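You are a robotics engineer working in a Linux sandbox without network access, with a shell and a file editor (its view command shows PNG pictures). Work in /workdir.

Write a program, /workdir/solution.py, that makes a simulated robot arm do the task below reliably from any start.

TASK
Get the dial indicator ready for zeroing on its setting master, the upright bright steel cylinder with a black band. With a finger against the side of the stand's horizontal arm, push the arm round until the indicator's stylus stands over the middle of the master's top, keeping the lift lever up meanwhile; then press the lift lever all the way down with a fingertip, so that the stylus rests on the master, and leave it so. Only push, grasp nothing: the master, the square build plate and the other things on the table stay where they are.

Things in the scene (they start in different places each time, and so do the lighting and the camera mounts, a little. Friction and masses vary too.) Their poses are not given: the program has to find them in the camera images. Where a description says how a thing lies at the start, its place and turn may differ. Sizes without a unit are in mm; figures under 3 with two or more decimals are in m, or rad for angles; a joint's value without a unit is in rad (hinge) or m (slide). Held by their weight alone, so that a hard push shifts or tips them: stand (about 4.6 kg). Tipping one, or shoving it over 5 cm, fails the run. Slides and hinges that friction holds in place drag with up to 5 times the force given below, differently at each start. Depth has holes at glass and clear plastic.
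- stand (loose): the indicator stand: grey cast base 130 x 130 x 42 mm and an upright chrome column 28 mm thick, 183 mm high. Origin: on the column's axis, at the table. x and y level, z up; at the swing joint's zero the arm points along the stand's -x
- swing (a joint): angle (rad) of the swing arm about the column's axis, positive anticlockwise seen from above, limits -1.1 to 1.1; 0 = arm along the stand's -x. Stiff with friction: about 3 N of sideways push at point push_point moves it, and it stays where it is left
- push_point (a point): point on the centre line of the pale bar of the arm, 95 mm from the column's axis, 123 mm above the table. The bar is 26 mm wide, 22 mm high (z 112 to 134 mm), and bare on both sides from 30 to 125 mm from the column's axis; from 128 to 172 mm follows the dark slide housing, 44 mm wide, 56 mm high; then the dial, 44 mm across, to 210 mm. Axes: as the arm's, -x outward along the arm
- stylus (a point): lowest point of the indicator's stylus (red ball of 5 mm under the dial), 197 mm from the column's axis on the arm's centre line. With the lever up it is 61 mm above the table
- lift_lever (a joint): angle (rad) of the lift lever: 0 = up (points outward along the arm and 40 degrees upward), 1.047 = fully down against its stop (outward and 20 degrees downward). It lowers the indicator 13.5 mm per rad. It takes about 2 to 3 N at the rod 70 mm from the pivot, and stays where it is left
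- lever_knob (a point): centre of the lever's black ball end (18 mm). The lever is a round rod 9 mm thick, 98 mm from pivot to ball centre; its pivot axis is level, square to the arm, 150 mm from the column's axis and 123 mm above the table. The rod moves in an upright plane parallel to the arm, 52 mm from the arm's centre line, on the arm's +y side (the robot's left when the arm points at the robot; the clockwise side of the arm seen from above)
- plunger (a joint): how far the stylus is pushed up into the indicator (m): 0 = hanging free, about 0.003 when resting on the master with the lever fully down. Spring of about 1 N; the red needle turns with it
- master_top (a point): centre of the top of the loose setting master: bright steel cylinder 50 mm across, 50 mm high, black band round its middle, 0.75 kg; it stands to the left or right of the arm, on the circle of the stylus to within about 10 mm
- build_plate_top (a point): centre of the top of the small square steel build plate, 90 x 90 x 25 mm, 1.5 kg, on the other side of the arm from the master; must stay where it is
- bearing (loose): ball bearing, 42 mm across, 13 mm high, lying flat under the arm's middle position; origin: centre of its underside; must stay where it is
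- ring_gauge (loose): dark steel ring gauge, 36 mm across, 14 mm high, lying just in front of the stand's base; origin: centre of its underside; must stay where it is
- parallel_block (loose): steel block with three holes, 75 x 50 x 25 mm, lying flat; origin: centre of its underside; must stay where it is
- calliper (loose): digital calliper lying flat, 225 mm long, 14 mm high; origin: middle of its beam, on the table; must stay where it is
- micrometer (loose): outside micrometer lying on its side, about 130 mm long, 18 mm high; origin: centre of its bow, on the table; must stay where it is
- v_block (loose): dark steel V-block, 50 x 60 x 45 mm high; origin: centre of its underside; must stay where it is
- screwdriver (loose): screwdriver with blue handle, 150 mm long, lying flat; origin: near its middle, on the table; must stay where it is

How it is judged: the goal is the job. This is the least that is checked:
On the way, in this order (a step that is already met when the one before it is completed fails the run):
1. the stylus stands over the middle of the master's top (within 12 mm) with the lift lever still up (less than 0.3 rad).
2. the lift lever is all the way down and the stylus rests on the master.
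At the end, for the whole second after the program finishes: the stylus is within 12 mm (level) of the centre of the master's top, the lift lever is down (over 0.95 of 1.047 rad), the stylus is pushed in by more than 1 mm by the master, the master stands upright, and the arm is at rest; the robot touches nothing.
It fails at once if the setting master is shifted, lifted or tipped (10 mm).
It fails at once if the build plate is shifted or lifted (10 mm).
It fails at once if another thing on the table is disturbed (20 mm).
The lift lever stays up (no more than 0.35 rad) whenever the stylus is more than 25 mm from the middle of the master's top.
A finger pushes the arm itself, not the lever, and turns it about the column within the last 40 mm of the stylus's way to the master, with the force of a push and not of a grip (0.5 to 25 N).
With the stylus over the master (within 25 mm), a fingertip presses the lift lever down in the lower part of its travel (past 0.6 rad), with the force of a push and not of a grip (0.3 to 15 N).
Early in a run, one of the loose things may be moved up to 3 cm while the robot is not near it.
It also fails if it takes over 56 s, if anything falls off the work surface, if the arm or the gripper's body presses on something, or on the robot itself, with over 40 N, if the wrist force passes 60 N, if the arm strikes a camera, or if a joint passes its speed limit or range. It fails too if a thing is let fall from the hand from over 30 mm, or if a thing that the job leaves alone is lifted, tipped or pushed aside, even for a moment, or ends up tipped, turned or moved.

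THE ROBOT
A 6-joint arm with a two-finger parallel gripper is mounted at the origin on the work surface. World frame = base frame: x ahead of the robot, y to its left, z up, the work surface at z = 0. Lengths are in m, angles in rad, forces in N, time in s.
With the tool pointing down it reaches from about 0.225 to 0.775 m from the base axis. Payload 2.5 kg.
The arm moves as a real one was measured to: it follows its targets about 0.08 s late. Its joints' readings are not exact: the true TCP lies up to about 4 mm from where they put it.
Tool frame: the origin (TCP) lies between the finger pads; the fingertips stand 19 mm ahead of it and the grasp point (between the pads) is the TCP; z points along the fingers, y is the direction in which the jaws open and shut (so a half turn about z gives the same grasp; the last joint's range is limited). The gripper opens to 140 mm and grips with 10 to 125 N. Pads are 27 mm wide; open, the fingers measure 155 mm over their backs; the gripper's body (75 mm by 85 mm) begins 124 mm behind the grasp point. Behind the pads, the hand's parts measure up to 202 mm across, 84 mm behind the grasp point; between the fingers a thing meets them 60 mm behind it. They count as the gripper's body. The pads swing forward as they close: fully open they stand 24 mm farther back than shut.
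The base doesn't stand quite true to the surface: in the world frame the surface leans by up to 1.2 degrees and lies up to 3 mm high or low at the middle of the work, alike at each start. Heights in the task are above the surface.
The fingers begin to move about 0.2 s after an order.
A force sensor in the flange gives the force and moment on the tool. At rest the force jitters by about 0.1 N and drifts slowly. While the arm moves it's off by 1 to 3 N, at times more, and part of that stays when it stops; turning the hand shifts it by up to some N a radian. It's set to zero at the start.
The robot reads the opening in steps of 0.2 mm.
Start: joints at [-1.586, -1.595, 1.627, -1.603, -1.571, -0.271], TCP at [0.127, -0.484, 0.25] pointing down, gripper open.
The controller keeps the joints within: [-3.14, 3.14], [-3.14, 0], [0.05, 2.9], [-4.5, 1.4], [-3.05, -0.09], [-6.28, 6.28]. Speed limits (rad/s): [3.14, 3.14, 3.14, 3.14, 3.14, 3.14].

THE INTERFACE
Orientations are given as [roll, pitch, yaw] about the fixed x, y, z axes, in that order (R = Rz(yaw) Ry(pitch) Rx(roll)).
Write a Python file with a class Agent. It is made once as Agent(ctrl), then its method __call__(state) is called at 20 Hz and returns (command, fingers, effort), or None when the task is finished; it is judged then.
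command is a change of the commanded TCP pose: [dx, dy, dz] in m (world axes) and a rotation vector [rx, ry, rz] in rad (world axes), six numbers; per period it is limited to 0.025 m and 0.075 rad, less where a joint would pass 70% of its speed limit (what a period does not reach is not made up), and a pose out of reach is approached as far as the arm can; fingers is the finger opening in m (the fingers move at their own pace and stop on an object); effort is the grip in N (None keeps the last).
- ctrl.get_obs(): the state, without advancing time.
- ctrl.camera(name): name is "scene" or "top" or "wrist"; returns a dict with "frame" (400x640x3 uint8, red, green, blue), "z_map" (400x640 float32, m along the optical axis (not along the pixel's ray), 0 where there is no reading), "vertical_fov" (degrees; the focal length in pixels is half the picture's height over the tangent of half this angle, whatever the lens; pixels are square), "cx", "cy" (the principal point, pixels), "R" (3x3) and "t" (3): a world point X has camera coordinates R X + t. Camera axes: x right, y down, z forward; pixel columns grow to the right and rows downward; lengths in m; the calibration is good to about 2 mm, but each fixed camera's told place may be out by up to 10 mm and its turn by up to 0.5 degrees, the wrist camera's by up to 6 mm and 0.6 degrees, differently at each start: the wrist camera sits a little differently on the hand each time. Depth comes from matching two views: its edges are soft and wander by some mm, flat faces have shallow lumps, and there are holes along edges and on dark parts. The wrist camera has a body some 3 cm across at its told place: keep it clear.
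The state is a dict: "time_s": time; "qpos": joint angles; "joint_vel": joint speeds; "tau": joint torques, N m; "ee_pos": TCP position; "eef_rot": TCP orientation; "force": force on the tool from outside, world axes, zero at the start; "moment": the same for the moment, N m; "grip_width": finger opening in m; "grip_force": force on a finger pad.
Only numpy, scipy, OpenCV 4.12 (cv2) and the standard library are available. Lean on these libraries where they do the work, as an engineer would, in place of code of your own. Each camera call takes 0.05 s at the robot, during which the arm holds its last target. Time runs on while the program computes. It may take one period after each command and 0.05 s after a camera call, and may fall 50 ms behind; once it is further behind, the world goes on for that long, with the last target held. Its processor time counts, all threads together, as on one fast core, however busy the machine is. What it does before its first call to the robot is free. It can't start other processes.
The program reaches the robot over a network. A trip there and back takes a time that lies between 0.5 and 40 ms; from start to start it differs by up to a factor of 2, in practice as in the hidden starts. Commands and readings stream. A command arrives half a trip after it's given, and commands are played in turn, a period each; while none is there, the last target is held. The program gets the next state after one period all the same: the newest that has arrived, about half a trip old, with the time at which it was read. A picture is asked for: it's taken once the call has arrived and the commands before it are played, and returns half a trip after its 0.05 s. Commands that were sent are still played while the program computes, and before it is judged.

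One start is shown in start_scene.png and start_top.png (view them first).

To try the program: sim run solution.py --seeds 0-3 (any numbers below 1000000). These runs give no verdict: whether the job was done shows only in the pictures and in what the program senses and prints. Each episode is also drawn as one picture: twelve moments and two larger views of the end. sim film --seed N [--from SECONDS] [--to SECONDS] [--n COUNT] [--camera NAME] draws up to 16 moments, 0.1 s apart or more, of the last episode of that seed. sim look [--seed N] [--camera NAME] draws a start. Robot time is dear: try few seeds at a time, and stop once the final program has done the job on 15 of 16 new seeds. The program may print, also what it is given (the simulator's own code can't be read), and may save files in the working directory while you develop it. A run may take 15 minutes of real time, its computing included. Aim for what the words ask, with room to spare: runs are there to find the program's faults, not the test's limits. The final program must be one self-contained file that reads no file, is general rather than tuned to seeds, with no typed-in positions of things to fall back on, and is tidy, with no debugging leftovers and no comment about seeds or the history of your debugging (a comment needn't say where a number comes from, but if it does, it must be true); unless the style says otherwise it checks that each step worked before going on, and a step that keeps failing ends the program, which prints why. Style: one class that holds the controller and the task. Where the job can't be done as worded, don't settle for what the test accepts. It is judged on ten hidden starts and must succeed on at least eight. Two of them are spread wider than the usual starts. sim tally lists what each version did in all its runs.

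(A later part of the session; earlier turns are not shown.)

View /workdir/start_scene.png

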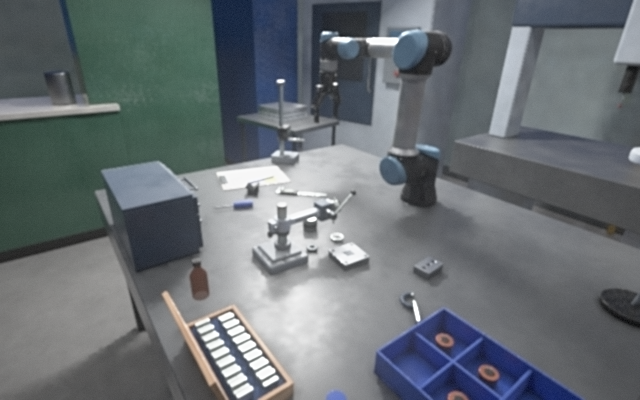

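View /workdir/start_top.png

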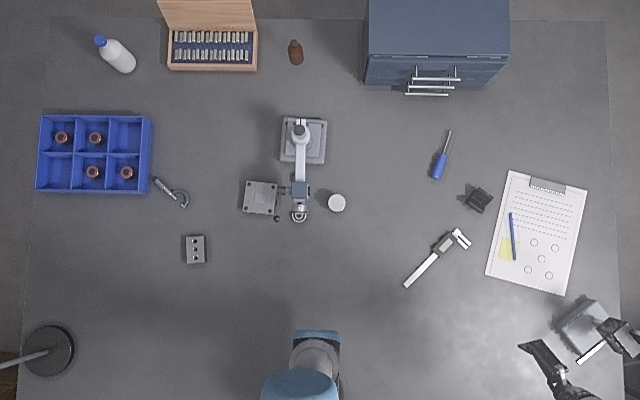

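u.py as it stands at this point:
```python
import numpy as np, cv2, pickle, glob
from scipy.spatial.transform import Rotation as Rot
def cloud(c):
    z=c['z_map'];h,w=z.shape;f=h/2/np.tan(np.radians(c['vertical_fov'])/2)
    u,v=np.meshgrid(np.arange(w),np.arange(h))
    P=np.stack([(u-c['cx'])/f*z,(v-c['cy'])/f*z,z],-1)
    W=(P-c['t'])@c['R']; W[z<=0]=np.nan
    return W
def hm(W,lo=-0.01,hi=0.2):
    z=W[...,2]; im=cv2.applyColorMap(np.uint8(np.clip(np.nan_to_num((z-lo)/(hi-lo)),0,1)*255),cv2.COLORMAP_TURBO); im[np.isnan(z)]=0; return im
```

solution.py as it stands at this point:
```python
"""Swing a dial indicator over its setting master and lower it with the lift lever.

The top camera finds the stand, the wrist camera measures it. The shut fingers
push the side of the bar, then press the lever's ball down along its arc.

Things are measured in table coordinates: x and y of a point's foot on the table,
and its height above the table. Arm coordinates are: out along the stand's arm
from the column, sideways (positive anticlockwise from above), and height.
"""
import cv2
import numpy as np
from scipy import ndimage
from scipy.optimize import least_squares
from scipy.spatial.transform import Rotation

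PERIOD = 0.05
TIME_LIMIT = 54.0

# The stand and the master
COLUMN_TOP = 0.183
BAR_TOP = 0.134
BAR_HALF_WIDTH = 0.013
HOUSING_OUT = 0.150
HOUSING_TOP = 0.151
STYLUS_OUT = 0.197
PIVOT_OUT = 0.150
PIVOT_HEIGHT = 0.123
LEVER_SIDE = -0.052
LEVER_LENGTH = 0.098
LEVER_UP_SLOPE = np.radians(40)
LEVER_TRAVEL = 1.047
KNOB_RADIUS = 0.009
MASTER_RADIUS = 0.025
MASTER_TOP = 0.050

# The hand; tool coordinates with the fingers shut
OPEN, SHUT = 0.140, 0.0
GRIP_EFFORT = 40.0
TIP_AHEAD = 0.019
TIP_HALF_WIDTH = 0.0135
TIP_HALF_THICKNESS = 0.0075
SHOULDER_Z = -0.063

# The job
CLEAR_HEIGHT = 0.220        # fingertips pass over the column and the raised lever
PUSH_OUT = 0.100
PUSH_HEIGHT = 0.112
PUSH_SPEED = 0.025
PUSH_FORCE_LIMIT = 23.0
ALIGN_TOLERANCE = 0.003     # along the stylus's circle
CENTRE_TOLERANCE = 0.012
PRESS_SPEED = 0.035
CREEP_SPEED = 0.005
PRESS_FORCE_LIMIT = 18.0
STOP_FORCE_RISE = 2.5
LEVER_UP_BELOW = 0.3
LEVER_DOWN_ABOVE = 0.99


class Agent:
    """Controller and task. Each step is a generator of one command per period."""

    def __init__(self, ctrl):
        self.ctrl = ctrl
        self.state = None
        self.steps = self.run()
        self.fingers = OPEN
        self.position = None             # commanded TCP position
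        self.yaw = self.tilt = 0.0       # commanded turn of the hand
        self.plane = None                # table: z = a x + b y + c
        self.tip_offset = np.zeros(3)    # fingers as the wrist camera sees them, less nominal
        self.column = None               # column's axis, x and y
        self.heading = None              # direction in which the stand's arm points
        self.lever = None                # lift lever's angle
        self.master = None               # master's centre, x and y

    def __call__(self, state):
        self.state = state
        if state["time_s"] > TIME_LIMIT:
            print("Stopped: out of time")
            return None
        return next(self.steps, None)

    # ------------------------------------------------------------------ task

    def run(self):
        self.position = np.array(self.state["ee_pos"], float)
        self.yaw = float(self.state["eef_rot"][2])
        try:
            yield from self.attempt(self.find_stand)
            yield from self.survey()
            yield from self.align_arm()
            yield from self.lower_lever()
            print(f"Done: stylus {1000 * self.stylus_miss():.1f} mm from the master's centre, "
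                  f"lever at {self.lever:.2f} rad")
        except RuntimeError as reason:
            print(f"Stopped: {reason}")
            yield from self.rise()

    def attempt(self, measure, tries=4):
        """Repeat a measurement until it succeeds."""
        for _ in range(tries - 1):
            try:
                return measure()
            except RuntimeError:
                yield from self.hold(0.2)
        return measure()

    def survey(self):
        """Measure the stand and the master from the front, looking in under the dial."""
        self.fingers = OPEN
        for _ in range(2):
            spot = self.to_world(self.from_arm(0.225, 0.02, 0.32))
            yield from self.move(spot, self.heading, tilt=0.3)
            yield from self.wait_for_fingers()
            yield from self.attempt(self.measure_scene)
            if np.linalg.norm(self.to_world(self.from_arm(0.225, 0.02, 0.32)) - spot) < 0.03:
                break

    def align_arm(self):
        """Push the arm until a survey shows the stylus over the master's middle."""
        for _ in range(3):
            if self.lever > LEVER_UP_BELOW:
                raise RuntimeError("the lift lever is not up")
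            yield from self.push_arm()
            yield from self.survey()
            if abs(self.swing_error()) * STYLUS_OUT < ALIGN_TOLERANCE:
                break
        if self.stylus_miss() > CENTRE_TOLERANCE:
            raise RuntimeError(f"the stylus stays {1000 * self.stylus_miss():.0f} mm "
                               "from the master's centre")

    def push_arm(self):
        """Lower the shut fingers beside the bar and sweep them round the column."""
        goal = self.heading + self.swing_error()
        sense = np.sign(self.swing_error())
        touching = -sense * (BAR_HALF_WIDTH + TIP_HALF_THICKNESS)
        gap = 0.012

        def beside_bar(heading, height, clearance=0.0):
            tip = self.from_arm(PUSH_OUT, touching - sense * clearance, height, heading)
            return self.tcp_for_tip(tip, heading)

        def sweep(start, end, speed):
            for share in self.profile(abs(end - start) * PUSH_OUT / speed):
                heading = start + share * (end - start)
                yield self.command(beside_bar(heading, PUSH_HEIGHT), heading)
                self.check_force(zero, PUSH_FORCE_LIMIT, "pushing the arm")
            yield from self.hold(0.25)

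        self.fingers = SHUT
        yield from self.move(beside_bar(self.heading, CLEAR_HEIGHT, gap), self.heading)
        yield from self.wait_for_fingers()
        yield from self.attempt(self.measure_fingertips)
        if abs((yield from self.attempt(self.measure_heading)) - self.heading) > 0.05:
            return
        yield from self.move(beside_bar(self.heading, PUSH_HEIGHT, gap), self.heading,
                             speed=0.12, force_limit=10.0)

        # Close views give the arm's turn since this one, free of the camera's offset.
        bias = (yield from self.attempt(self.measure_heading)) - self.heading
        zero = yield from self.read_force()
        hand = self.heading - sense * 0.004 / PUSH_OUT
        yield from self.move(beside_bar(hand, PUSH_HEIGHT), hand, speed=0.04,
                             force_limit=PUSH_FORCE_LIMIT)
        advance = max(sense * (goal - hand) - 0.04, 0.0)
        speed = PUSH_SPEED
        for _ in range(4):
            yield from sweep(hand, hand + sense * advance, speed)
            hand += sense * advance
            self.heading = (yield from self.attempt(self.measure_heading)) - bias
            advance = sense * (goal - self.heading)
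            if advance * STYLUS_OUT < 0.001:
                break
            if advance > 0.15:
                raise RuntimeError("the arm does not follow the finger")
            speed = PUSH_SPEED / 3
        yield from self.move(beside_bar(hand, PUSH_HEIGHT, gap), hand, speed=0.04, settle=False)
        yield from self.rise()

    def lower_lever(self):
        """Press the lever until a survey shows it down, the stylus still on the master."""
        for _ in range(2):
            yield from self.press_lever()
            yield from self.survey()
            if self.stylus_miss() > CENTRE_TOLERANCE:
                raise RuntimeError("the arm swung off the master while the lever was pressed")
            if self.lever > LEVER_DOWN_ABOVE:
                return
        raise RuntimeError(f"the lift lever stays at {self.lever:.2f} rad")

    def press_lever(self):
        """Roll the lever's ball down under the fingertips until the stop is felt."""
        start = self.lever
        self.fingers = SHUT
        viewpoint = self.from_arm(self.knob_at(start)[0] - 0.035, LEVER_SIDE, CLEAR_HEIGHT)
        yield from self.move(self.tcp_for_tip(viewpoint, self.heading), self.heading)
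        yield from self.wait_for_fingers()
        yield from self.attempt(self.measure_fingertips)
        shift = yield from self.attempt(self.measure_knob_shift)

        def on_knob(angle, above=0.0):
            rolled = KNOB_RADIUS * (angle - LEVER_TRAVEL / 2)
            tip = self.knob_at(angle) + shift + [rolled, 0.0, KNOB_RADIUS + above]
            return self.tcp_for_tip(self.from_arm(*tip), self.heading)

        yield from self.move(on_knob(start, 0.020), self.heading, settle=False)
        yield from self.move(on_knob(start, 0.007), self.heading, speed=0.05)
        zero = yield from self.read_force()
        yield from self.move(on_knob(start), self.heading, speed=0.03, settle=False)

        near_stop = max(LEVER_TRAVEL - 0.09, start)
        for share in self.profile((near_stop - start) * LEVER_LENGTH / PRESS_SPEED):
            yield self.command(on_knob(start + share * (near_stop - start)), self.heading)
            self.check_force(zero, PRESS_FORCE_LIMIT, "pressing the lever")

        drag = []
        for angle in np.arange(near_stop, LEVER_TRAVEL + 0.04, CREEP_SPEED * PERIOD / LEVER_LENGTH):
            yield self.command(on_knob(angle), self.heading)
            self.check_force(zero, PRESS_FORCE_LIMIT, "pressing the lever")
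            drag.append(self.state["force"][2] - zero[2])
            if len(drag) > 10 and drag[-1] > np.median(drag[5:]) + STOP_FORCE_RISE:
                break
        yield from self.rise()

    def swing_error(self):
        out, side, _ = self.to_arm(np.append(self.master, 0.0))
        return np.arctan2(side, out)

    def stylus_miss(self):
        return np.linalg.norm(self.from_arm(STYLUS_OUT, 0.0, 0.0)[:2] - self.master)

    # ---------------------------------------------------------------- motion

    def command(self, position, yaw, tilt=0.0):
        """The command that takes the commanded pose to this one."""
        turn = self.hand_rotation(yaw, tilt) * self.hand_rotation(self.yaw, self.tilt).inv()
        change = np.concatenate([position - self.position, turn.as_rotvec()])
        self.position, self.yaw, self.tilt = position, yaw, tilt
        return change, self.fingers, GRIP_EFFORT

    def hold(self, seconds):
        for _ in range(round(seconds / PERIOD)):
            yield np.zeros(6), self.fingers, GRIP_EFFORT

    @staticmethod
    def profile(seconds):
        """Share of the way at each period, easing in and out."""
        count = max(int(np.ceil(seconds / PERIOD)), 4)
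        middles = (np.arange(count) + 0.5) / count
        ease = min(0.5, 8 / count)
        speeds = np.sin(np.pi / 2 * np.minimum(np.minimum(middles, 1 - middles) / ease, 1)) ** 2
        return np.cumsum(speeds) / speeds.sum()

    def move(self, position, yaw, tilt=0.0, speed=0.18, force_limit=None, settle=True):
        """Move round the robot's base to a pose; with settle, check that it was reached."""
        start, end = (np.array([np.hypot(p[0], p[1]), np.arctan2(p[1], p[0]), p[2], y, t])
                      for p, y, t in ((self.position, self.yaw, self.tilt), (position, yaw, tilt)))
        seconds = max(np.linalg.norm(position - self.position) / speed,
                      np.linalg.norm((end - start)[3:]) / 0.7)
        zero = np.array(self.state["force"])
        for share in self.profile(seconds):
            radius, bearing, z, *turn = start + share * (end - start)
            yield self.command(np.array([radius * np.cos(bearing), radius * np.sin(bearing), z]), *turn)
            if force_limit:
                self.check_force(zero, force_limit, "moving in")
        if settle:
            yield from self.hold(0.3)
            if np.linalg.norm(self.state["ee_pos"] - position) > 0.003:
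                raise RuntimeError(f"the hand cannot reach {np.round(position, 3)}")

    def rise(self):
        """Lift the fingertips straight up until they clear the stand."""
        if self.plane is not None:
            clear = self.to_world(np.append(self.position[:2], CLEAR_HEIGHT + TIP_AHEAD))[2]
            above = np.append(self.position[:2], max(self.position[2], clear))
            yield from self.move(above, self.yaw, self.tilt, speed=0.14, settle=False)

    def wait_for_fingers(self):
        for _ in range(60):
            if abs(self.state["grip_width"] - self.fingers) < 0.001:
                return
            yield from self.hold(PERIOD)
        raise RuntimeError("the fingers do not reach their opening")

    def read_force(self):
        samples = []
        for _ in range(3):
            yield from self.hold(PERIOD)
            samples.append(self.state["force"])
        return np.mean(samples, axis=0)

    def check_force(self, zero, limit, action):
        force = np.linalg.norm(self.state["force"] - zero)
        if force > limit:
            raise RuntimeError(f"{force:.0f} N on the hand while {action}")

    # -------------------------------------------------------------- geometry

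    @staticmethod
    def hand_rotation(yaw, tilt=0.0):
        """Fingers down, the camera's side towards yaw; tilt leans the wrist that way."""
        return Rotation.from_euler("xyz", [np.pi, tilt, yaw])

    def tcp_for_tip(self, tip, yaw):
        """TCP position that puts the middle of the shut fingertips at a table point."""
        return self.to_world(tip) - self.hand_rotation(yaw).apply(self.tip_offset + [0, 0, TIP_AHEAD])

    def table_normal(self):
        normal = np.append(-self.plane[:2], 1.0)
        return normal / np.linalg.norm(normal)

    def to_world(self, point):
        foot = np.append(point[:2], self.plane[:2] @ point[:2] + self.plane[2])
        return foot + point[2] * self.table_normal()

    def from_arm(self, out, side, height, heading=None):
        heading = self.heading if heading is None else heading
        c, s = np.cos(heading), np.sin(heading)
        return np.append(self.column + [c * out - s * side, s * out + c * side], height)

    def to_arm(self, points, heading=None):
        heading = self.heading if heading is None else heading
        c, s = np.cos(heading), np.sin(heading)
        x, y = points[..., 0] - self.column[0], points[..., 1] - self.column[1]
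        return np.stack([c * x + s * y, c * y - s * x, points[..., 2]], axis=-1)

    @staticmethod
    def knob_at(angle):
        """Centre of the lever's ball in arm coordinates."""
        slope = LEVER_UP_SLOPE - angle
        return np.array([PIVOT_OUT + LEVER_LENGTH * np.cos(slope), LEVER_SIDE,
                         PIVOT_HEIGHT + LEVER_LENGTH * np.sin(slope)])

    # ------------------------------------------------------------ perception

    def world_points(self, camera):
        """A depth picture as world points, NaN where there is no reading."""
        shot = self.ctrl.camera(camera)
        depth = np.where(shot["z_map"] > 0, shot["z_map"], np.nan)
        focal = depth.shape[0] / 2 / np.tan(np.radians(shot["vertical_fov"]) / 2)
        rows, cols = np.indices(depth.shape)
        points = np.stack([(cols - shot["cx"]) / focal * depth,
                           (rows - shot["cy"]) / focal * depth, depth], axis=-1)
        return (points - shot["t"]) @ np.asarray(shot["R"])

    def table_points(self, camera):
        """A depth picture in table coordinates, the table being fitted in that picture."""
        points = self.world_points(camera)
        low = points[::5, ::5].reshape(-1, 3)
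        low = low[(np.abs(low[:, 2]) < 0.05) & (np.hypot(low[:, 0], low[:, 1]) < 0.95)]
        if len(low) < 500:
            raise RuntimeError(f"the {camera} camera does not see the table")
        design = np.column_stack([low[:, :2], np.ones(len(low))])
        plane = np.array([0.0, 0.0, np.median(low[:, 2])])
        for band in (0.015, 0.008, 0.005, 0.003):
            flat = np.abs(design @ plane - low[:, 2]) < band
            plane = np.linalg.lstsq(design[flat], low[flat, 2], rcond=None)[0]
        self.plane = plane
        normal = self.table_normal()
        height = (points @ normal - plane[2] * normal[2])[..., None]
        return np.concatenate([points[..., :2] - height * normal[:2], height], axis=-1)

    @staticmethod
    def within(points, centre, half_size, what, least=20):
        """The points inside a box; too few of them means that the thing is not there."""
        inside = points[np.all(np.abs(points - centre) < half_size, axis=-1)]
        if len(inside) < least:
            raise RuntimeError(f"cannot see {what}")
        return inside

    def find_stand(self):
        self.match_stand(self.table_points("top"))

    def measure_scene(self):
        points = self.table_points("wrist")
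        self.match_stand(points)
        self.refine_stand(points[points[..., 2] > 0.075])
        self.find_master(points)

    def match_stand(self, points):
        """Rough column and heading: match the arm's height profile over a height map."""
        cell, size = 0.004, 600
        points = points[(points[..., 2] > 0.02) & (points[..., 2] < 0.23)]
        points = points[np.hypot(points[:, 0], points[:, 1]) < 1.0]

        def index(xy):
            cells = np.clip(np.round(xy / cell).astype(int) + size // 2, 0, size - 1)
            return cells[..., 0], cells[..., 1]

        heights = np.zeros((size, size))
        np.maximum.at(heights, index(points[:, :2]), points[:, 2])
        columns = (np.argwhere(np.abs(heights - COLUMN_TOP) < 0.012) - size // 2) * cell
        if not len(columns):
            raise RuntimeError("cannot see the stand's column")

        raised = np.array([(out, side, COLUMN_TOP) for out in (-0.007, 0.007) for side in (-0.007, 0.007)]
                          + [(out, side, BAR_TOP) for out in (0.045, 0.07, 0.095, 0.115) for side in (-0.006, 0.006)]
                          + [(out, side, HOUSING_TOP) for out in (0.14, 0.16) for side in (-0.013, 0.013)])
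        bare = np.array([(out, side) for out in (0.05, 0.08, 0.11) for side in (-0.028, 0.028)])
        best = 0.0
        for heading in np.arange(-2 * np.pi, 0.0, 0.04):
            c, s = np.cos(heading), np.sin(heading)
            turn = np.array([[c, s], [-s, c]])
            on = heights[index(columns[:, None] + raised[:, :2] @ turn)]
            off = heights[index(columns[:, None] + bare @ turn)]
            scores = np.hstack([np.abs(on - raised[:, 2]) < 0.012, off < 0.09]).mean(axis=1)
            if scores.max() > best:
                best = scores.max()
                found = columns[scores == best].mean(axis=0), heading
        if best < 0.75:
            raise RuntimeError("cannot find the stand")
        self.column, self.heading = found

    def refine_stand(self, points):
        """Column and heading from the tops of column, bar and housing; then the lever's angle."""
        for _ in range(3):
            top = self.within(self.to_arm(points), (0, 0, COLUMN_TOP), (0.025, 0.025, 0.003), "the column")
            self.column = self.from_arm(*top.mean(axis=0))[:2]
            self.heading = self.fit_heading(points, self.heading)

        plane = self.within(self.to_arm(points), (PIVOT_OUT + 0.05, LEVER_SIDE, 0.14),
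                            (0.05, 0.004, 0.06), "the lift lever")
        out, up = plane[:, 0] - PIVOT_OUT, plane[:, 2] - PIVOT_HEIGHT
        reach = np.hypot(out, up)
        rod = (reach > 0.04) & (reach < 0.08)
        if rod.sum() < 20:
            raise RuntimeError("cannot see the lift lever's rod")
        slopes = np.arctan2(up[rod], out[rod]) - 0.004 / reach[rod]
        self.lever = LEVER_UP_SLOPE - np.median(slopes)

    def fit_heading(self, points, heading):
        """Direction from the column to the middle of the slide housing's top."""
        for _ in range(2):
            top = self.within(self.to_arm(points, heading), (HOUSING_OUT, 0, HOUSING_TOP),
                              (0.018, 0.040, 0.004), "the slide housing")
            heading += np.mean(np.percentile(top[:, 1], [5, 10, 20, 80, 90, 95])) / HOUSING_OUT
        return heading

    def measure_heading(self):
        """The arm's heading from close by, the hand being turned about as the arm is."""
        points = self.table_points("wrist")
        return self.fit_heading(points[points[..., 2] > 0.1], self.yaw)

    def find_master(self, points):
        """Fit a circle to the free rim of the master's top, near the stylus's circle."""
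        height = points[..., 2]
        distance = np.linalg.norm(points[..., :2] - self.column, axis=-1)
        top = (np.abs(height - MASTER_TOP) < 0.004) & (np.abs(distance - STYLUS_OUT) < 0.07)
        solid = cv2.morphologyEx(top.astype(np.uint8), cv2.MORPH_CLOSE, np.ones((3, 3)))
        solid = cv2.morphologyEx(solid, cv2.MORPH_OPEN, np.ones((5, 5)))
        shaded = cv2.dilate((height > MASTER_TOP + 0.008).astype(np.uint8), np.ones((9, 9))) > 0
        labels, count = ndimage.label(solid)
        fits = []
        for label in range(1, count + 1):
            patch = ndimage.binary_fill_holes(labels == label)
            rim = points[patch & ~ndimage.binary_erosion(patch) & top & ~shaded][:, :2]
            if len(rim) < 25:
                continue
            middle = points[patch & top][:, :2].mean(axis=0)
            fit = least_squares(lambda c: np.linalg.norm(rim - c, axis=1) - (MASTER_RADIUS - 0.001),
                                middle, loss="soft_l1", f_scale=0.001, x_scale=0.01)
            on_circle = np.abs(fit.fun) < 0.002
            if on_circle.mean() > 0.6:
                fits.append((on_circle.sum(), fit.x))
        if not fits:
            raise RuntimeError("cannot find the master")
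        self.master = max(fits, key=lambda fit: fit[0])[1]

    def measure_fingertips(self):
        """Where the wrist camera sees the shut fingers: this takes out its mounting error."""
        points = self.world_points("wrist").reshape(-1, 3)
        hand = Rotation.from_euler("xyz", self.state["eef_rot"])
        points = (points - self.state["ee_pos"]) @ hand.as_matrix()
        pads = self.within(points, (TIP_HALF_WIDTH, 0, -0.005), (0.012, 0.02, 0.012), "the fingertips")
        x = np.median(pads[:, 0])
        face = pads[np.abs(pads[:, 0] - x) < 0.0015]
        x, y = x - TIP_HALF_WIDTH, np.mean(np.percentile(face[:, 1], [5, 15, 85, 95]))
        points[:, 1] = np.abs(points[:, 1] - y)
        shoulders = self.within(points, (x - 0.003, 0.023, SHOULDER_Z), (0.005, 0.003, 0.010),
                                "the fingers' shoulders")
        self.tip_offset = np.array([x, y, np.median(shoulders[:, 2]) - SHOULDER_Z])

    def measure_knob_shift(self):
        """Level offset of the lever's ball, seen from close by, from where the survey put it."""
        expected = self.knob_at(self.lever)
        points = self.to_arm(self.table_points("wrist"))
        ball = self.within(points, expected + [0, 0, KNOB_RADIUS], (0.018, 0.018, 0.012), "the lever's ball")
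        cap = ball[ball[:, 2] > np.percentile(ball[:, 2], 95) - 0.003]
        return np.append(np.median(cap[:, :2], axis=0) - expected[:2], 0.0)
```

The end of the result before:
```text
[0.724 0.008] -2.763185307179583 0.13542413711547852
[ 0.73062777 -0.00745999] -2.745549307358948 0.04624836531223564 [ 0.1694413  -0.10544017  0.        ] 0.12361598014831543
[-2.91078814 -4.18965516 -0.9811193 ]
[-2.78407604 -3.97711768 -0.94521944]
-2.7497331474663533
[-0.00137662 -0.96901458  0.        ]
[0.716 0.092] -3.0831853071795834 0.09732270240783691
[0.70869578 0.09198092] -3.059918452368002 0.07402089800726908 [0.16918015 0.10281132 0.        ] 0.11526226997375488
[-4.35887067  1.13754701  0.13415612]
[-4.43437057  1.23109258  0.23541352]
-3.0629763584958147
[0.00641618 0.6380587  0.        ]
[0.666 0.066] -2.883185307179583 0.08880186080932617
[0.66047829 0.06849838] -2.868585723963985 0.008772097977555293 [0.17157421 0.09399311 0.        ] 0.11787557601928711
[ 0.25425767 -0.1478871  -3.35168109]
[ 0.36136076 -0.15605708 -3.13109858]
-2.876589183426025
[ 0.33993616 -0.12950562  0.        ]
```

```bash
cd /workdir; cat solution.py devtail.py > dev.py; sim run dev.py --seeds 1-2
```

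```text
seed 1: ran (22.02 s)
  peaks (forces smoothed over 0.04 s; joint_speed as a share of its limit): {'wrist_N': 13.28, 'joint_speed': 0.37}
  printed:
    3.5 scene col [728.   -7.2] head -2.744 lever 0.017 master(arm) [ 167.4 -105.1]
    4.7 tip [-2.5 -3.9 -0.8]
    4.7 heading -2.7325 hand -2.7440
    6.0 heading -2.7360 hand -2.7440
    9.2 heading -3.2453 hand -3.2649
    10.2 heading -3.2989 hand -3.3165
    12.5 scene col [726.5  -9.1] head -3.303 lever 0.016 master(arm) [197.3   0.4]
    13.5 tip [-2.7 -4.3 -0.8]
    13.5 knob [-1.1 -1.1  0. ]
    20.7 scene col [726.3  -9.6] head -3.306 lever 1.078 master(arm) [197.3   0.7]
    Done: stylus 0.7 mm from the master's centre, lever at 1.08 rad
seed 2: ran (22.97 s, 0.05 s of it while the program computed)
  peaks (forces smoothed over 0.04 s; joint_speed as a share of its limit): {'wrist_N': 8.95, 'joint_speed': 0.36}
  printed:
    4.0 scene col [707.3  91.9] head -3.060 lever 0.045 master(arm) [168.9 102.5]
    5.3 tip [-4.5  1.   0.4]
    5.3 heading -3.0599 hand -3.0602
    6.6 heading -3.0629 hand -3.0602
    9.8 heading -2.5686 hand -2.5547
    10.7 heading -2.5155 hand -2.5036
    13.1 scene col [704.7  93.6] head -2.506 lever 0.060 master(arm) [196.3  -1.2]
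    14.1 tip [-4.5  1.   0.4]
    14.1 knob [-0.6  1.   0. ]
    21.5 scene col [704.7  93.2] head -2.508 lever 1.085 master(arm) [195.9  -1.4]
    Done: stylus 1.8 mm from the master's centre, lever at 1.08 rad
seed 1 drawn, picture: /workdir/pics/film_7_1.png
seed 2 drawn, picture: /workdir/pics/film_7_2.png
2 run
```

```bash
cd /workdir; cat > rev.py <<'E'
from u import *
import sys, solution as S
N=int(sys.argv[1]);fs=sorted(glob.glob('d/r_*'))[-N:]
rows=[];pl=[]
for f in fs:
    d=pickle.load(open(f,'rb'));a=S.Agent(None);ims=[]
    sc=[e for e in d['ev'] if e['n']=='measure_scene']
    for e in (sc[0],sc[-2] if len(sc)>1 else sc[0],sc[-1]):
        c=d['shots'][e['i']];a.column,a.heading,a.plane=e['column'],e['heading'],e['plane']
        fo=200/np.tan(np.radians(c['vertical_fov'])/2)
        def pr(p):
            q=c['R']@a.to_world(np.array(p))+c['t'];return np.array([c['cx']+fo*q[0]/q[2],c['cy']+fo*q[1]/q[2]])
        s=a.from_arm(.197,0,.0635-(0.011 if e['lever']>.9 else 0));u=pr(s);K=4;o=np.round(u).astype(int)-[50,35]
        im=cv2.resize(c['frame'][o[1]:o[1]+70,o[0]:o[0]+100,::-1],None,fx=K,fy=K,interpolation=cv2.INTER_CUBIC)
        px=lambda p:tuple(np.round((pr(p)-o+.5)*K-.5).astype(int))
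        cv2.circle(im,px(s),14,(0,255,0),1)
        for t in np.arange(0,6.28,.2): cv2.circle(im,px(np.r_[e['master']+.025*np.array([np.cos(t),np.sin(t)]),.05]),1,(255,255,0),-1)
        ims.append(im)
    im=np.full((280,700,3),255,np.uint8);L=d['log']
    for g in range(-20,21,5): cv2.line(im,(0,140-7*g),(700,140-7*g),(220,220,220))
    t=np.array([l[0]['time_s'] for l in L]);F=np.array([l[0]['force'] for l in L]);y=np.array([l[2] for l in L])
    Fa=np.c_[F[:,0]*np.cos(y)+F[:,1]*np.sin(y),F[:,1]*np.cos(y)-F[:,0]*np.sin(y),F[:,2]]
    for k,col in enumerate([(0,0,255),(0,160,0),(255,0,0)]):
        cv2.polylines(im,[np.c_[(t-4)*38,140-7*Fa[:,k]].astype(np.int32)],False,col)
    rows.append(np.hstack(ims+[im]))
    if len(sys.argv)>2:
        idx=[i for i,l in enumerate(L) if l[3][-1:]==['press_lever']]
        for i in range(idx[-1]-45,idx[-1]+8,2): print('%.2f'%t[i],(L[i][0]['ee_pos'][2]*1e3).round(1),(L[i][1][2]*1e3).round(1),Fa[i].round(1))
cv2.imwrite('m.png',np.vstack(rows))
E
python3 rev.py 2 v
```

View /workdir/m.png

View /workdir/pics/film_7_1.png

```text
16.51 156.0 150.5 [ 8.6 -1.8  1.2]
16.61 151.9 146.4 [ 8.1 -2.4  1.6]
16.71 147.8 142.3 [ 8.3 -2.3  1.7]
16.81 143.7 138.2 [ 8.5 -2.3  1.6]
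16.91 139.6 134.2 [ 7.7 -2.1  1.2]
17.01 135.6 130.1 [ 7.9 -2.1  2.1]
17.11 131.5 126.3 [ 7.9 -2.5  2.1]
17.21 127.7 123.6 [ 8.3 -3.2  1.7]
17.31 124.6 122.3 [ 7.3 -2.1  1.4]
17.41 122.9 122.2 [ 7.7 -2.   1.4]
17.51 122.4 121.9 [ 7.4 -2.2  1.6]
17.61 122.3 121.4 [ 8.  -2.3  2.1]
17.71 121.8 121.0 [ 7.7 -2.5  1.7]
17.81 121.4 120.5 [ 7.7 -2.6  2.4]
17.91 120.9 120.0 [ 7.5 -2.7  2.3]
18.01 120.4 119.5 [ 7.8 -2.6  2.2]
18.11 119.9 119.0 [ 7.5 -2.6  2.3]
18.21 119.5 118.6 [ 7.6 -2.2  2.2]
18.31 119.0 118.1 [ 7.2 -1.9  2.4]
18.41 118.5 117.6 [ 7.3 -1.8  2.7]
18.51 118.0 117.1 [ 7.9 -1.9  2.5]
18.61 117.6 116.7 [ 7.6 -2.3  2.3]
18.71 117.1 116.2 [ 7.4 -1.7  2.4]
18.81 116.7 116.1 [ 8.5 -2.   5.2]
18.91 116.6 119.7 [ 8.9 -1.6  5.8]
19.01 118.6 131.7 [ 9.2 -1.4 -1.3]
19.11 127.9 152.1 [ 9.4 -1.7 -2.4]
17.39 142.6 136.8 [ 1.  -0.4  1.7]
17.49 138.5 132.8 [1.2 0.5 1.1]
17.59 134.5 128.8 [0.4 0.4 2. ]
17.69 130.4 125.4 [ 1.1 -0.   2.2]
17.79 126.8 123.4 [ 1.5 -0.2  2. ]
17.89 124.3 122.8 [ 0.9 -0.1  1.6]
17.99 123.2 122.8 [ 1.1 -0.1  2.1]
18.09 123.0 122.3 [0.9 0.2 2.1]
18.19 122.7 121.8 [0.6 0.3 2.4]
18.29 122.2 121.3 [ 0.6 -0.1  2.6]
18.39 121.7 120.9 [ 0.6 -0.5  2.3]
18.49 121.3 120.4 [ 0.8 -0.4  2.5]
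18.59 120.8 119.9 [ 0.6 -0.5  2.3]
18.69 120.3 119.4 [0.6 0.  2.6]
18.79 119.8 119.0 [ 0.4 -0.5  2.7]
18.89 119.4 118.5 [ 0.5 -0.5  2.5]
18.99 118.9 118.0 [ 0.1 -0.7  2.4]
19.09 118.4 117.5 [ 0.7 -0.4  2.1]
19.19 117.9 117.1 [ 0.4 -0.6  2.2]
19.29 117.5 116.6 [ 0.6 -0.5  2.4]
19.39 117.0 116.1 [ 0.2 -0.4  2.3]
19.49 116.5 115.6 [ 0.4 -0.5  1.9]
19.59 116.1 115.2 [ 1.1 -0.6  2.7]
19.69 115.7 115.0 [ 2.3 -1.2  6. ]
19.79 115.5 118.7 [ 2.6 -1.7  7.3]
19.89 117.3 130.8 [ 2.8 -0.8 -1.8]
19.99 125.9 151.2 [ 3.1  0.6 -2. ]
```

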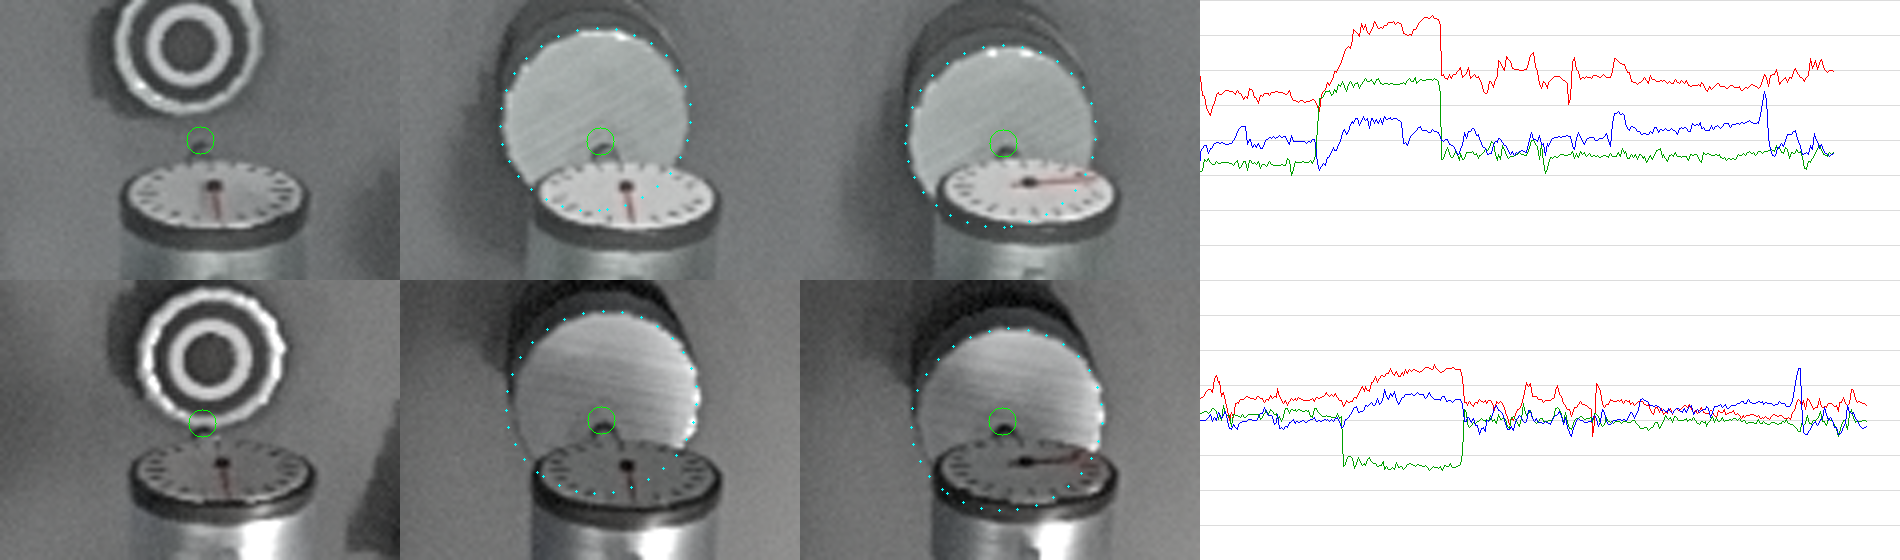

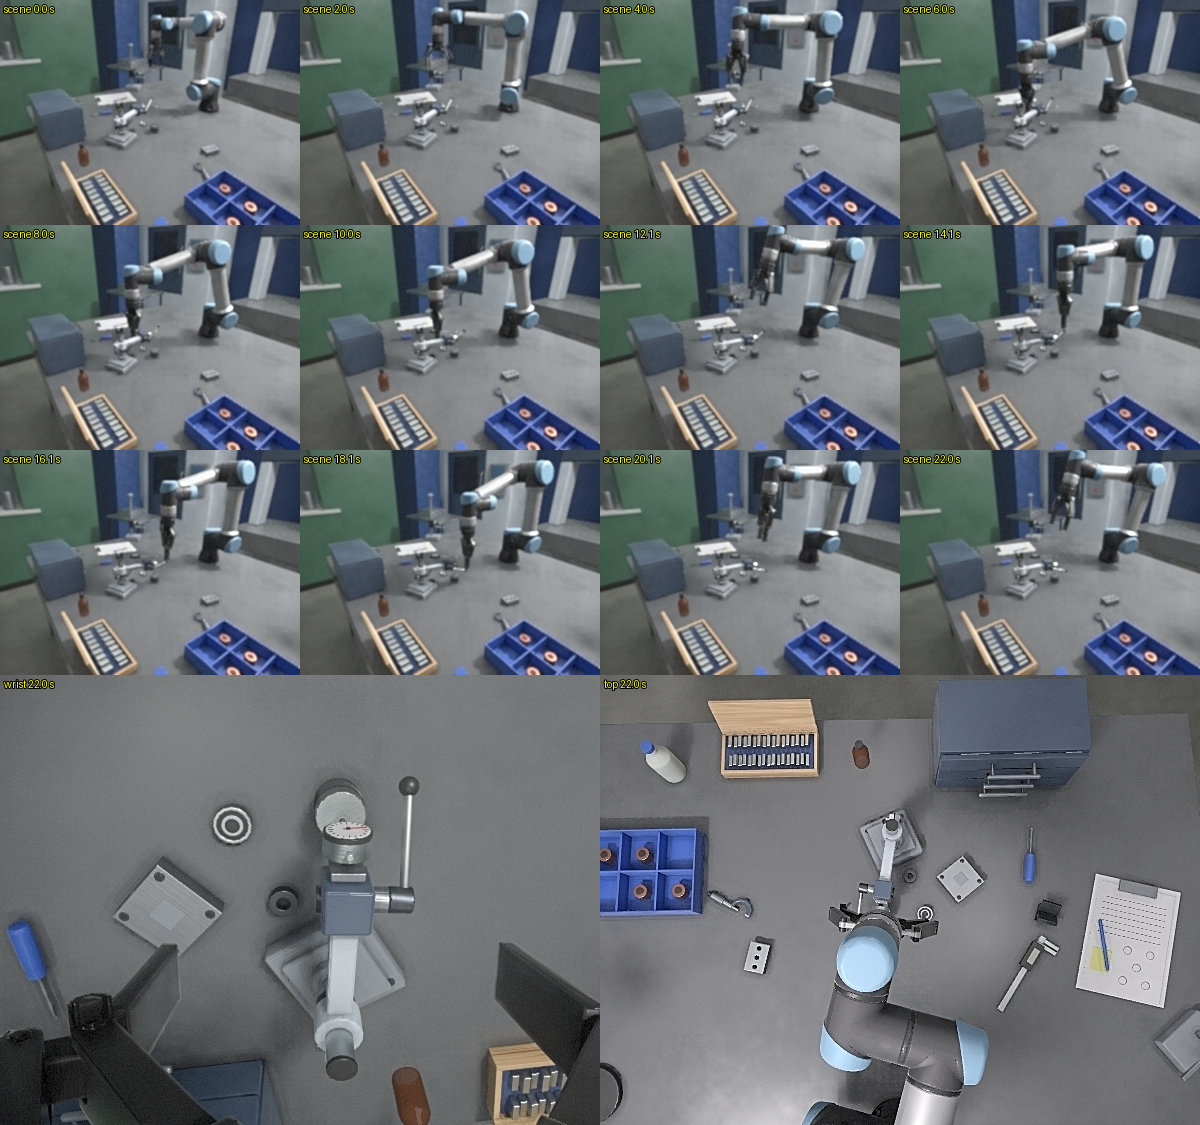

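```bash
cd /workdir; cat > ed.py <<'E'
import re
s=open('solution.py').read()
def rep(a,b):
    global s
    assert s.count(a)==1,(s.count(a),a)
    s=s.replace(a,b)
def between(a,b,new):
    global s
    i=s.index(a);j=s.index(b,i);s=s[:i]+new+s[j:]
rep("self.tip_offset = np.zeros(3)    # fingers as the wrist camera sees them, less nominal","self.camera_error = np.zeros(3)  # of the wrist camera's points, in tool axes")
rep("""            yield from self.attempt(self.find_stand)
""","""            yield from self.set_fingers(SHUT)
            yield from self.attempt(self.calibrate_camera)
            yield from self.attempt(self.find_stand)
""")
rep("CENTRE_TOLERANCE = 0.012","CENTRE_TOLERANCE = 0.014    # 12 mm and the error of measuring it")
rep("PUSH_FORCE_LIMIT = 23.0\n","PUSH_FORCE_LIMIT = 23.0\nPUSH_YIELD = 0.0004         # m/s per N of drag along the bar's side\n")
rep("SHOULDER_Z = -0.063","SHOULDER_Z = -0.063         # the ledge on each finger's back, behind the pad")
between("    def survey(self):","    def swing_error",'''    def survey(self):
        """Measure the stand and the master from the front, looking in under the dial."""
        self.fingers = OPEN
        for _ in range(2):
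            spot = self.to_world(self.from_arm(*SURVEY_SPOT))
            yield from self.move(spot, self.heading, SURVEY_TILT)
            yield from self.set_fingers(OPEN)
            yield from self.attempt(self.measure_scene)
            if np.linalg.norm(self.to_world(self.from_arm(*SURVEY_SPOT)) - spot) < 0.03:
                break

    def align_arm(self):
        """Push the arm until a survey shows the stylus over the master's middle."""
        for _ in range(3):
            if self.lever > LEVER_UP_BELOW:
                raise RuntimeError("the lift lever is not up")
            yield from self.push_arm()
            yield from self.survey()
            if abs(self.swing_error()) * STYLUS_OUT < ALIGN_TOLERANCE:
                break
        if self.stylus_miss() > CENTRE_TOLERANCE:
            raise RuntimeError(f"the stylus stays {1000 * self.stylus_miss():.0f} mm "
                               "from the master's centre")

    def push_arm(self):
        """Lower the shut fingers beside the bar, push it to the master and withdraw."""
        sense = np.sign(self.swing_error())
        goal = self.heading + self.swing_error()
        self.fingers = SHUT
        yield from self.move(self.beside_bar(self.heading, sense, PUSH_GAP, CLEAR_HEIGHT), self.heading)
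        yield from self.set_fingers(SHUT)
        try:
            if abs((yield from self.attempt(self.measure_heading)) - self.heading) > 0.05:
                raise RuntimeError("the arm is not where the survey saw it")
            yield from self.move(self.beside_bar(self.heading, sense, PUSH_GAP), self.heading,
                                 speed=0.12, force_limit=10.0)
            yield from self.push_to(goal, sense)
        except RuntimeError as reason:
            print(f"Push broken off: {reason}")
        away = sense * PUSH_GAP * np.array([np.sin(self.yaw), -np.cos(self.yaw), 0.0])
        yield from self.move(self.position + away, self.yaw, speed=0.04, settle=False)
        yield from self.rise()

    def push_to(self, goal, sense):
        """Sweep the finger round the column: most of the way, then by what close views show is left."""
        bias = (yield from self.attempt(self.measure_heading)) - self.heading
        zero = yield from self.read_force()
        start = self.heading - sense * 0.004 / PUSH_OUT
        yield from self.move(self.beside_bar(start, sense), start, speed=0.04, settle=False)
        advance, speed = max(sense * (goal - start) - 0.04, 0.0), PUSH_SPEED
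        give = np.zeros(3)
        for _ in range(8):
            start = self.yaw
            for share in self.profile(advance * PUSH_OUT / speed):
                yaw = start + sense * share * advance
                hand = self.hand_rotation(yaw)
                drag = hand.inv().apply(self.state["force"] - zero) * [1, 0, 1]
                give = np.clip(give + PUSH_YIELD * PERIOD * drag, -0.003, 0.003)
                yield self.command(self.beside_bar(yaw, sense) + hand.apply(give), yaw)
                self.check_force(zero, PUSH_FORCE_LIMIT)
            yield from self.hold(0.25)
            self.heading = (yield from self.attempt(self.measure_heading)) - bias
            advance, speed = sense * (goal - self.heading), PUSH_SPEED / 3
            if advance * STYLUS_OUT < 0.001:
                return
            if advance > 0.15:
                break
        raise RuntimeError("the arm does not follow the finger")

    def lower_lever(self):
        """Press the lever until a survey shows it down, the stylus still over the master."""
        for _ in range(3):
            yield from self.press_lever()
            yield from self.survey()
            if self.stylus_miss() > CENTRE_TOLERANCE:
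                raise RuntimeError("the arm swung off the master while the lever was pressed")
            if self.lever > LEVER_DOWN_ABOVE:
                return
        raise RuntimeError(f"the lift lever stays at {self.lever:.2f} rad")

    def press_lever(self):
        """Look at the lever's ball from close by, press it down and withdraw."""
        self.fingers = SHUT
        viewpoint = self.from_arm(self.knob_at(self.lever)[0] - 0.035, LEVER_SIDE, CLEAR_HEIGHT)
        yield from self.move(self.tcp_for_tip(viewpoint), self.heading)
        yield from self.set_fingers(SHUT)
        try:
            shift = yield from self.attempt(self.measure_knob_shift)
            yield from self.press_to_stop(shift)
        except RuntimeError as reason:
            print(f"Press broken off: {reason}")
        yield from self.rise()

    def press_to_stop(self, shift):
        """Roll the ball down its arc under the fingertips; creep the last bit until the stop is felt."""
        def on_knob(angle, above=0.0):
            rolled = KNOB_RADIUS * (angle - LEVER_TRAVEL / 2)
            tip = self.knob_at(angle) + shift + [rolled, 0.0, KNOB_RADIUS + above]
            return self.tcp_for_tip(self.from_arm(*tip))

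        start = min(self.lever, LEVER_TRAVEL)
        yield from self.move(on_knob(start, 0.020), self.heading, speed=0.1, settle=False)
        yield from self.move(on_knob(start, 0.008), self.heading, speed=0.05)
        zero = yield from self.read_force()
        yield from self.move(on_knob(start), self.heading, speed=0.02, settle=False)

        near_stop = max(LEVER_TRAVEL - 0.09, start)
        for share in self.profile((near_stop - start) * LEVER_LENGTH / PRESS_SPEED):
            yield self.command(on_knob(start + share * (near_stop - start)), self.heading)
            self.check_force(zero, PRESS_FORCE_LIMIT)

        drag = []
        for angle in np.arange(near_stop, LEVER_TRAVEL + 0.04, CREEP_SPEED * PERIOD / LEVER_LENGTH):
            yield self.command(on_knob(angle), self.heading)
            self.check_force(zero, PRESS_FORCE_LIMIT)
            drag.append(self.state["force"][2])
            if len(drag) > 10 and drag[-1] > np.median(drag[5:]) + STOP_FORCE_RISE:
                return
        raise RuntimeError("the lever's stop was not felt")

''')
rep("# The job\n","# The job\nSURVEY_SPOT = (0.225, 0.02, 0.32)   # TCP in arm coordinates\nSURVEY_TILT = 0.3\n")
rep("PUSH_SPEED = ","PUSH_GAP = 0.012\nPUSH_SPEED = ")
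rep('self.check_force(zero, force_limit, "moving in")','self.check_force(zero, force_limit)')
rep("def check_force(self, zero, limit, action):","def check_force(self, zero, limit):")
rep(" on the hand while {action}"," on the hand")
rep("    def wait_for_fingers(self):\n","    def set_fingers(self, opening):\n        self.fingers = opening\n")
rep("""- self.fingers) < 0.001:
                return
""","""- opening) < 0.001:
                yield from self.hold(0.1)
                return
""")
between("    def tcp_for_tip","    def table_normal",'''    def tcp_for_tip(self, tip):
        """TCP position that puts the middle of the shut fingertips at a table point."""
        return self.to_world(tip) + [0.0, 0.0, TIP_AHEAD]

    def beside_bar(self, heading, sense, gap=0.0, height=PUSH_HEIGHT):
        """TCP position from which a finger's back pushes the bar anticlockwise (+1) or clockwise (-1)."""
        side = -sense * (BAR_HALF_WIDTH + TIP_HALF_THICKNESS + gap)
        return self.tcp_for_tip(self.from_arm(PUSH_OUT, side, height, heading))

''')
rep("""        return (points - shot["t"]) @ np.asarray(shot["R"])
""","""        points = (points - shot["t"]) @ np.asarray(shot["R"])
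        if camera == "wrist":
            points -= self.hand_rotation(self.yaw, self.tilt).apply(self.camera_error)
        return points
""")
rep("def measure_fingertips(self):","def calibrate_camera(self):")
rep("Where the wrist camera sees the shut fingers: this takes out its mounting error.","The wrist camera's mounting error, from where it sees the shut fingers.")
rep("self.tip_offset = np.array([x","self.camera_error = np.array([x")
rep("- 0.004 / reach[rod]","- 0.0025 / reach[rod]   # the points lie above its axis")
rep("""            heading += np.mean(np.percentile(top[:, 1], [5, 10, 20, 80, 90, 95])) / HOUSING_OUT
""","""            heading += np.mean(np.percentile(top[:, 1], [5, 10, 20, 80, 90, 95])) / HOUSING_OUT
        if abs(top[:, 0].mean() - HOUSING_OUT) > 0.005:
            raise RuntimeError("the slide housing is not at its distance from the column")
""")
open('solution.py','w').write(s)
E
python3 ed.py; sed -i 's/measure_fingertips/calibrate_camera/g; s/tip_offset/camera_error/g' devtail.py
sed -i "s/\['press_lever'\]/['press_to_stop']/; s/(t-4)\*38/(t-5)*38/" rev.py
cat solution.py devtail.py > dev.py; sim run dev.py --seeds 3-6; python3 rev.py 4
```

View /workdir/m.png

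```text
seed 3: ran (24.11 s, 0.06 s of it while the program computed)
  peaks (forces smoothed over 0.04 s; joint_speed as a share of its limit): {'wrist_N': 7.54, 'joint_speed': 0.35}
  printed:
    0.9 tip [ 0.4 -0.2 -3.4]
    4.7 scene col [659.4  69.6] head -2.867 lever -0.022 master(arm) [171.8  95. ]
    6.0 heading -2.8661 hand -2.8669
    7.3 heading -2.8748 hand -2.8669
    10.1 heading -2.4162 hand -2.4018
    11.0 heading -2.3674 hand -2.3552
    13.5 scene col [659.5  69.7] head -2.370 lever -0.019 master(arm) [194.5   0.4]
    14.6 knob [0.1 0.3 0. ]
    22.7 scene col [659.6  69.7] head -2.372 lever 1.068 master(arm) [194.4   0.8]
    Done: stylus 2.7 mm from the master's centre, lever at 1.07 rad
seed 4: ran (23.35 s, 0.08 s of it while the program computed)
  peaks (forces smoothed over 0.04 s; joint_speed as a share of its limit): {'wrist_N': 6.71, 'joint_speed': 0.35}
  printed:
    0.9 tip [ 0.8 -0.3  3.6]
    4.6 scene col [743.  -10.9] head -2.940 lever -0.028 master(arm) [172.9  97.6]
    6.0 heading -2.9359 hand -2.9401
    7.3 heading -2.9396 hand -2.9401
    10.1 heading -2.4797 hand -2.4660
    11.1 heading -2.4246 hand -2.4118
    13.6 scene col [742.1 -11.2] head -2.431 lever -0.027 master(arm) [197.1  -1. ]
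    14.7 knob [2.1 1.2 0. ]
    21.9 scene col [742.  -11.4] head -2.431 lever 1.046 master(arm) [197.5  -1. ]
    Done: stylus 1.1 mm from the master's centre, lever at 1.05 rad
seed 5: ran (24.97 s, 0.06 s of it while the program computed)
  peaks (forces smoothed over 0.04 s; joint_speed as a share of its limit): {'wrist_N': 6.94, 'joint_speed': 0.33}
  printed:
    0.9 tip [4.  1.4 1.6]
    4.8 scene col [700.2  88.5] head -2.776 lever -0.023 master(arm) [148.7 135.1]
    6.2 heading -2.7751 hand -2.7762
    7.4 heading -2.7781 hand -2.7762
    11.1 heading -2.0968 hand -2.0787
    12.1 heading -2.0400 hand -2.0225
    14.6 scene col [699.9  87.7] head -2.049 lever -0.035 master(arm) [199.    1.8]
    15.7 knob [0.7 0.4 0. ]
    23.6 scene col [700.5  88.3] head -2.051 lever 1.056 master(arm) [199.1   1.6]
    Done: stylus 2.7 mm from the master's centre, lever at 1.06 rad
seed 6: ran (24.78 s, 0.05 s of it while the program computed)
  peaks (forces smoothed over 0.04 s; joint_speed as a share of its limit): {'wrist_N': 8.48, 'joint_speed': 0.37}
  printed:
    0.9 tip [-0.6  1.6 -4.5]
    4.7 scene col [674.1  35.5] head -3.034 lever -0.031 master(arm) [ 148.9 -132.1]
    6.0 heading -3.0294 hand -3.0343
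    7.3 heading -3.0345 hand -3.0343
    11.0 heading -3.7009 hand -3.7201
    12.0 heading -3.7625 hand -3.7794
    14.5 scene col [676.1  35.1] head -3.751 lever -0.039 master(arm) [198.1   0.7]
    15.6 knob [ 1.5 -0.7  0. ]
    23.4 scene col [676.   35.8] head -3.747 lever 1.063 master(arm) [197.6  -0.5]
    Done: stylus 0.8 mm from the master's centre, lever at 1.06 rad
seed 3 drawn, picture: /workdir/pics/film_11_3.png
seed 4 drawn, picture: /workdir/pics/film_11_4.png
seed 5 drawn, picture: /workdir/pics/film_11_5.png
seed 6 drawn, picture: /workdir/pics/film_11_6.png
4 run
```

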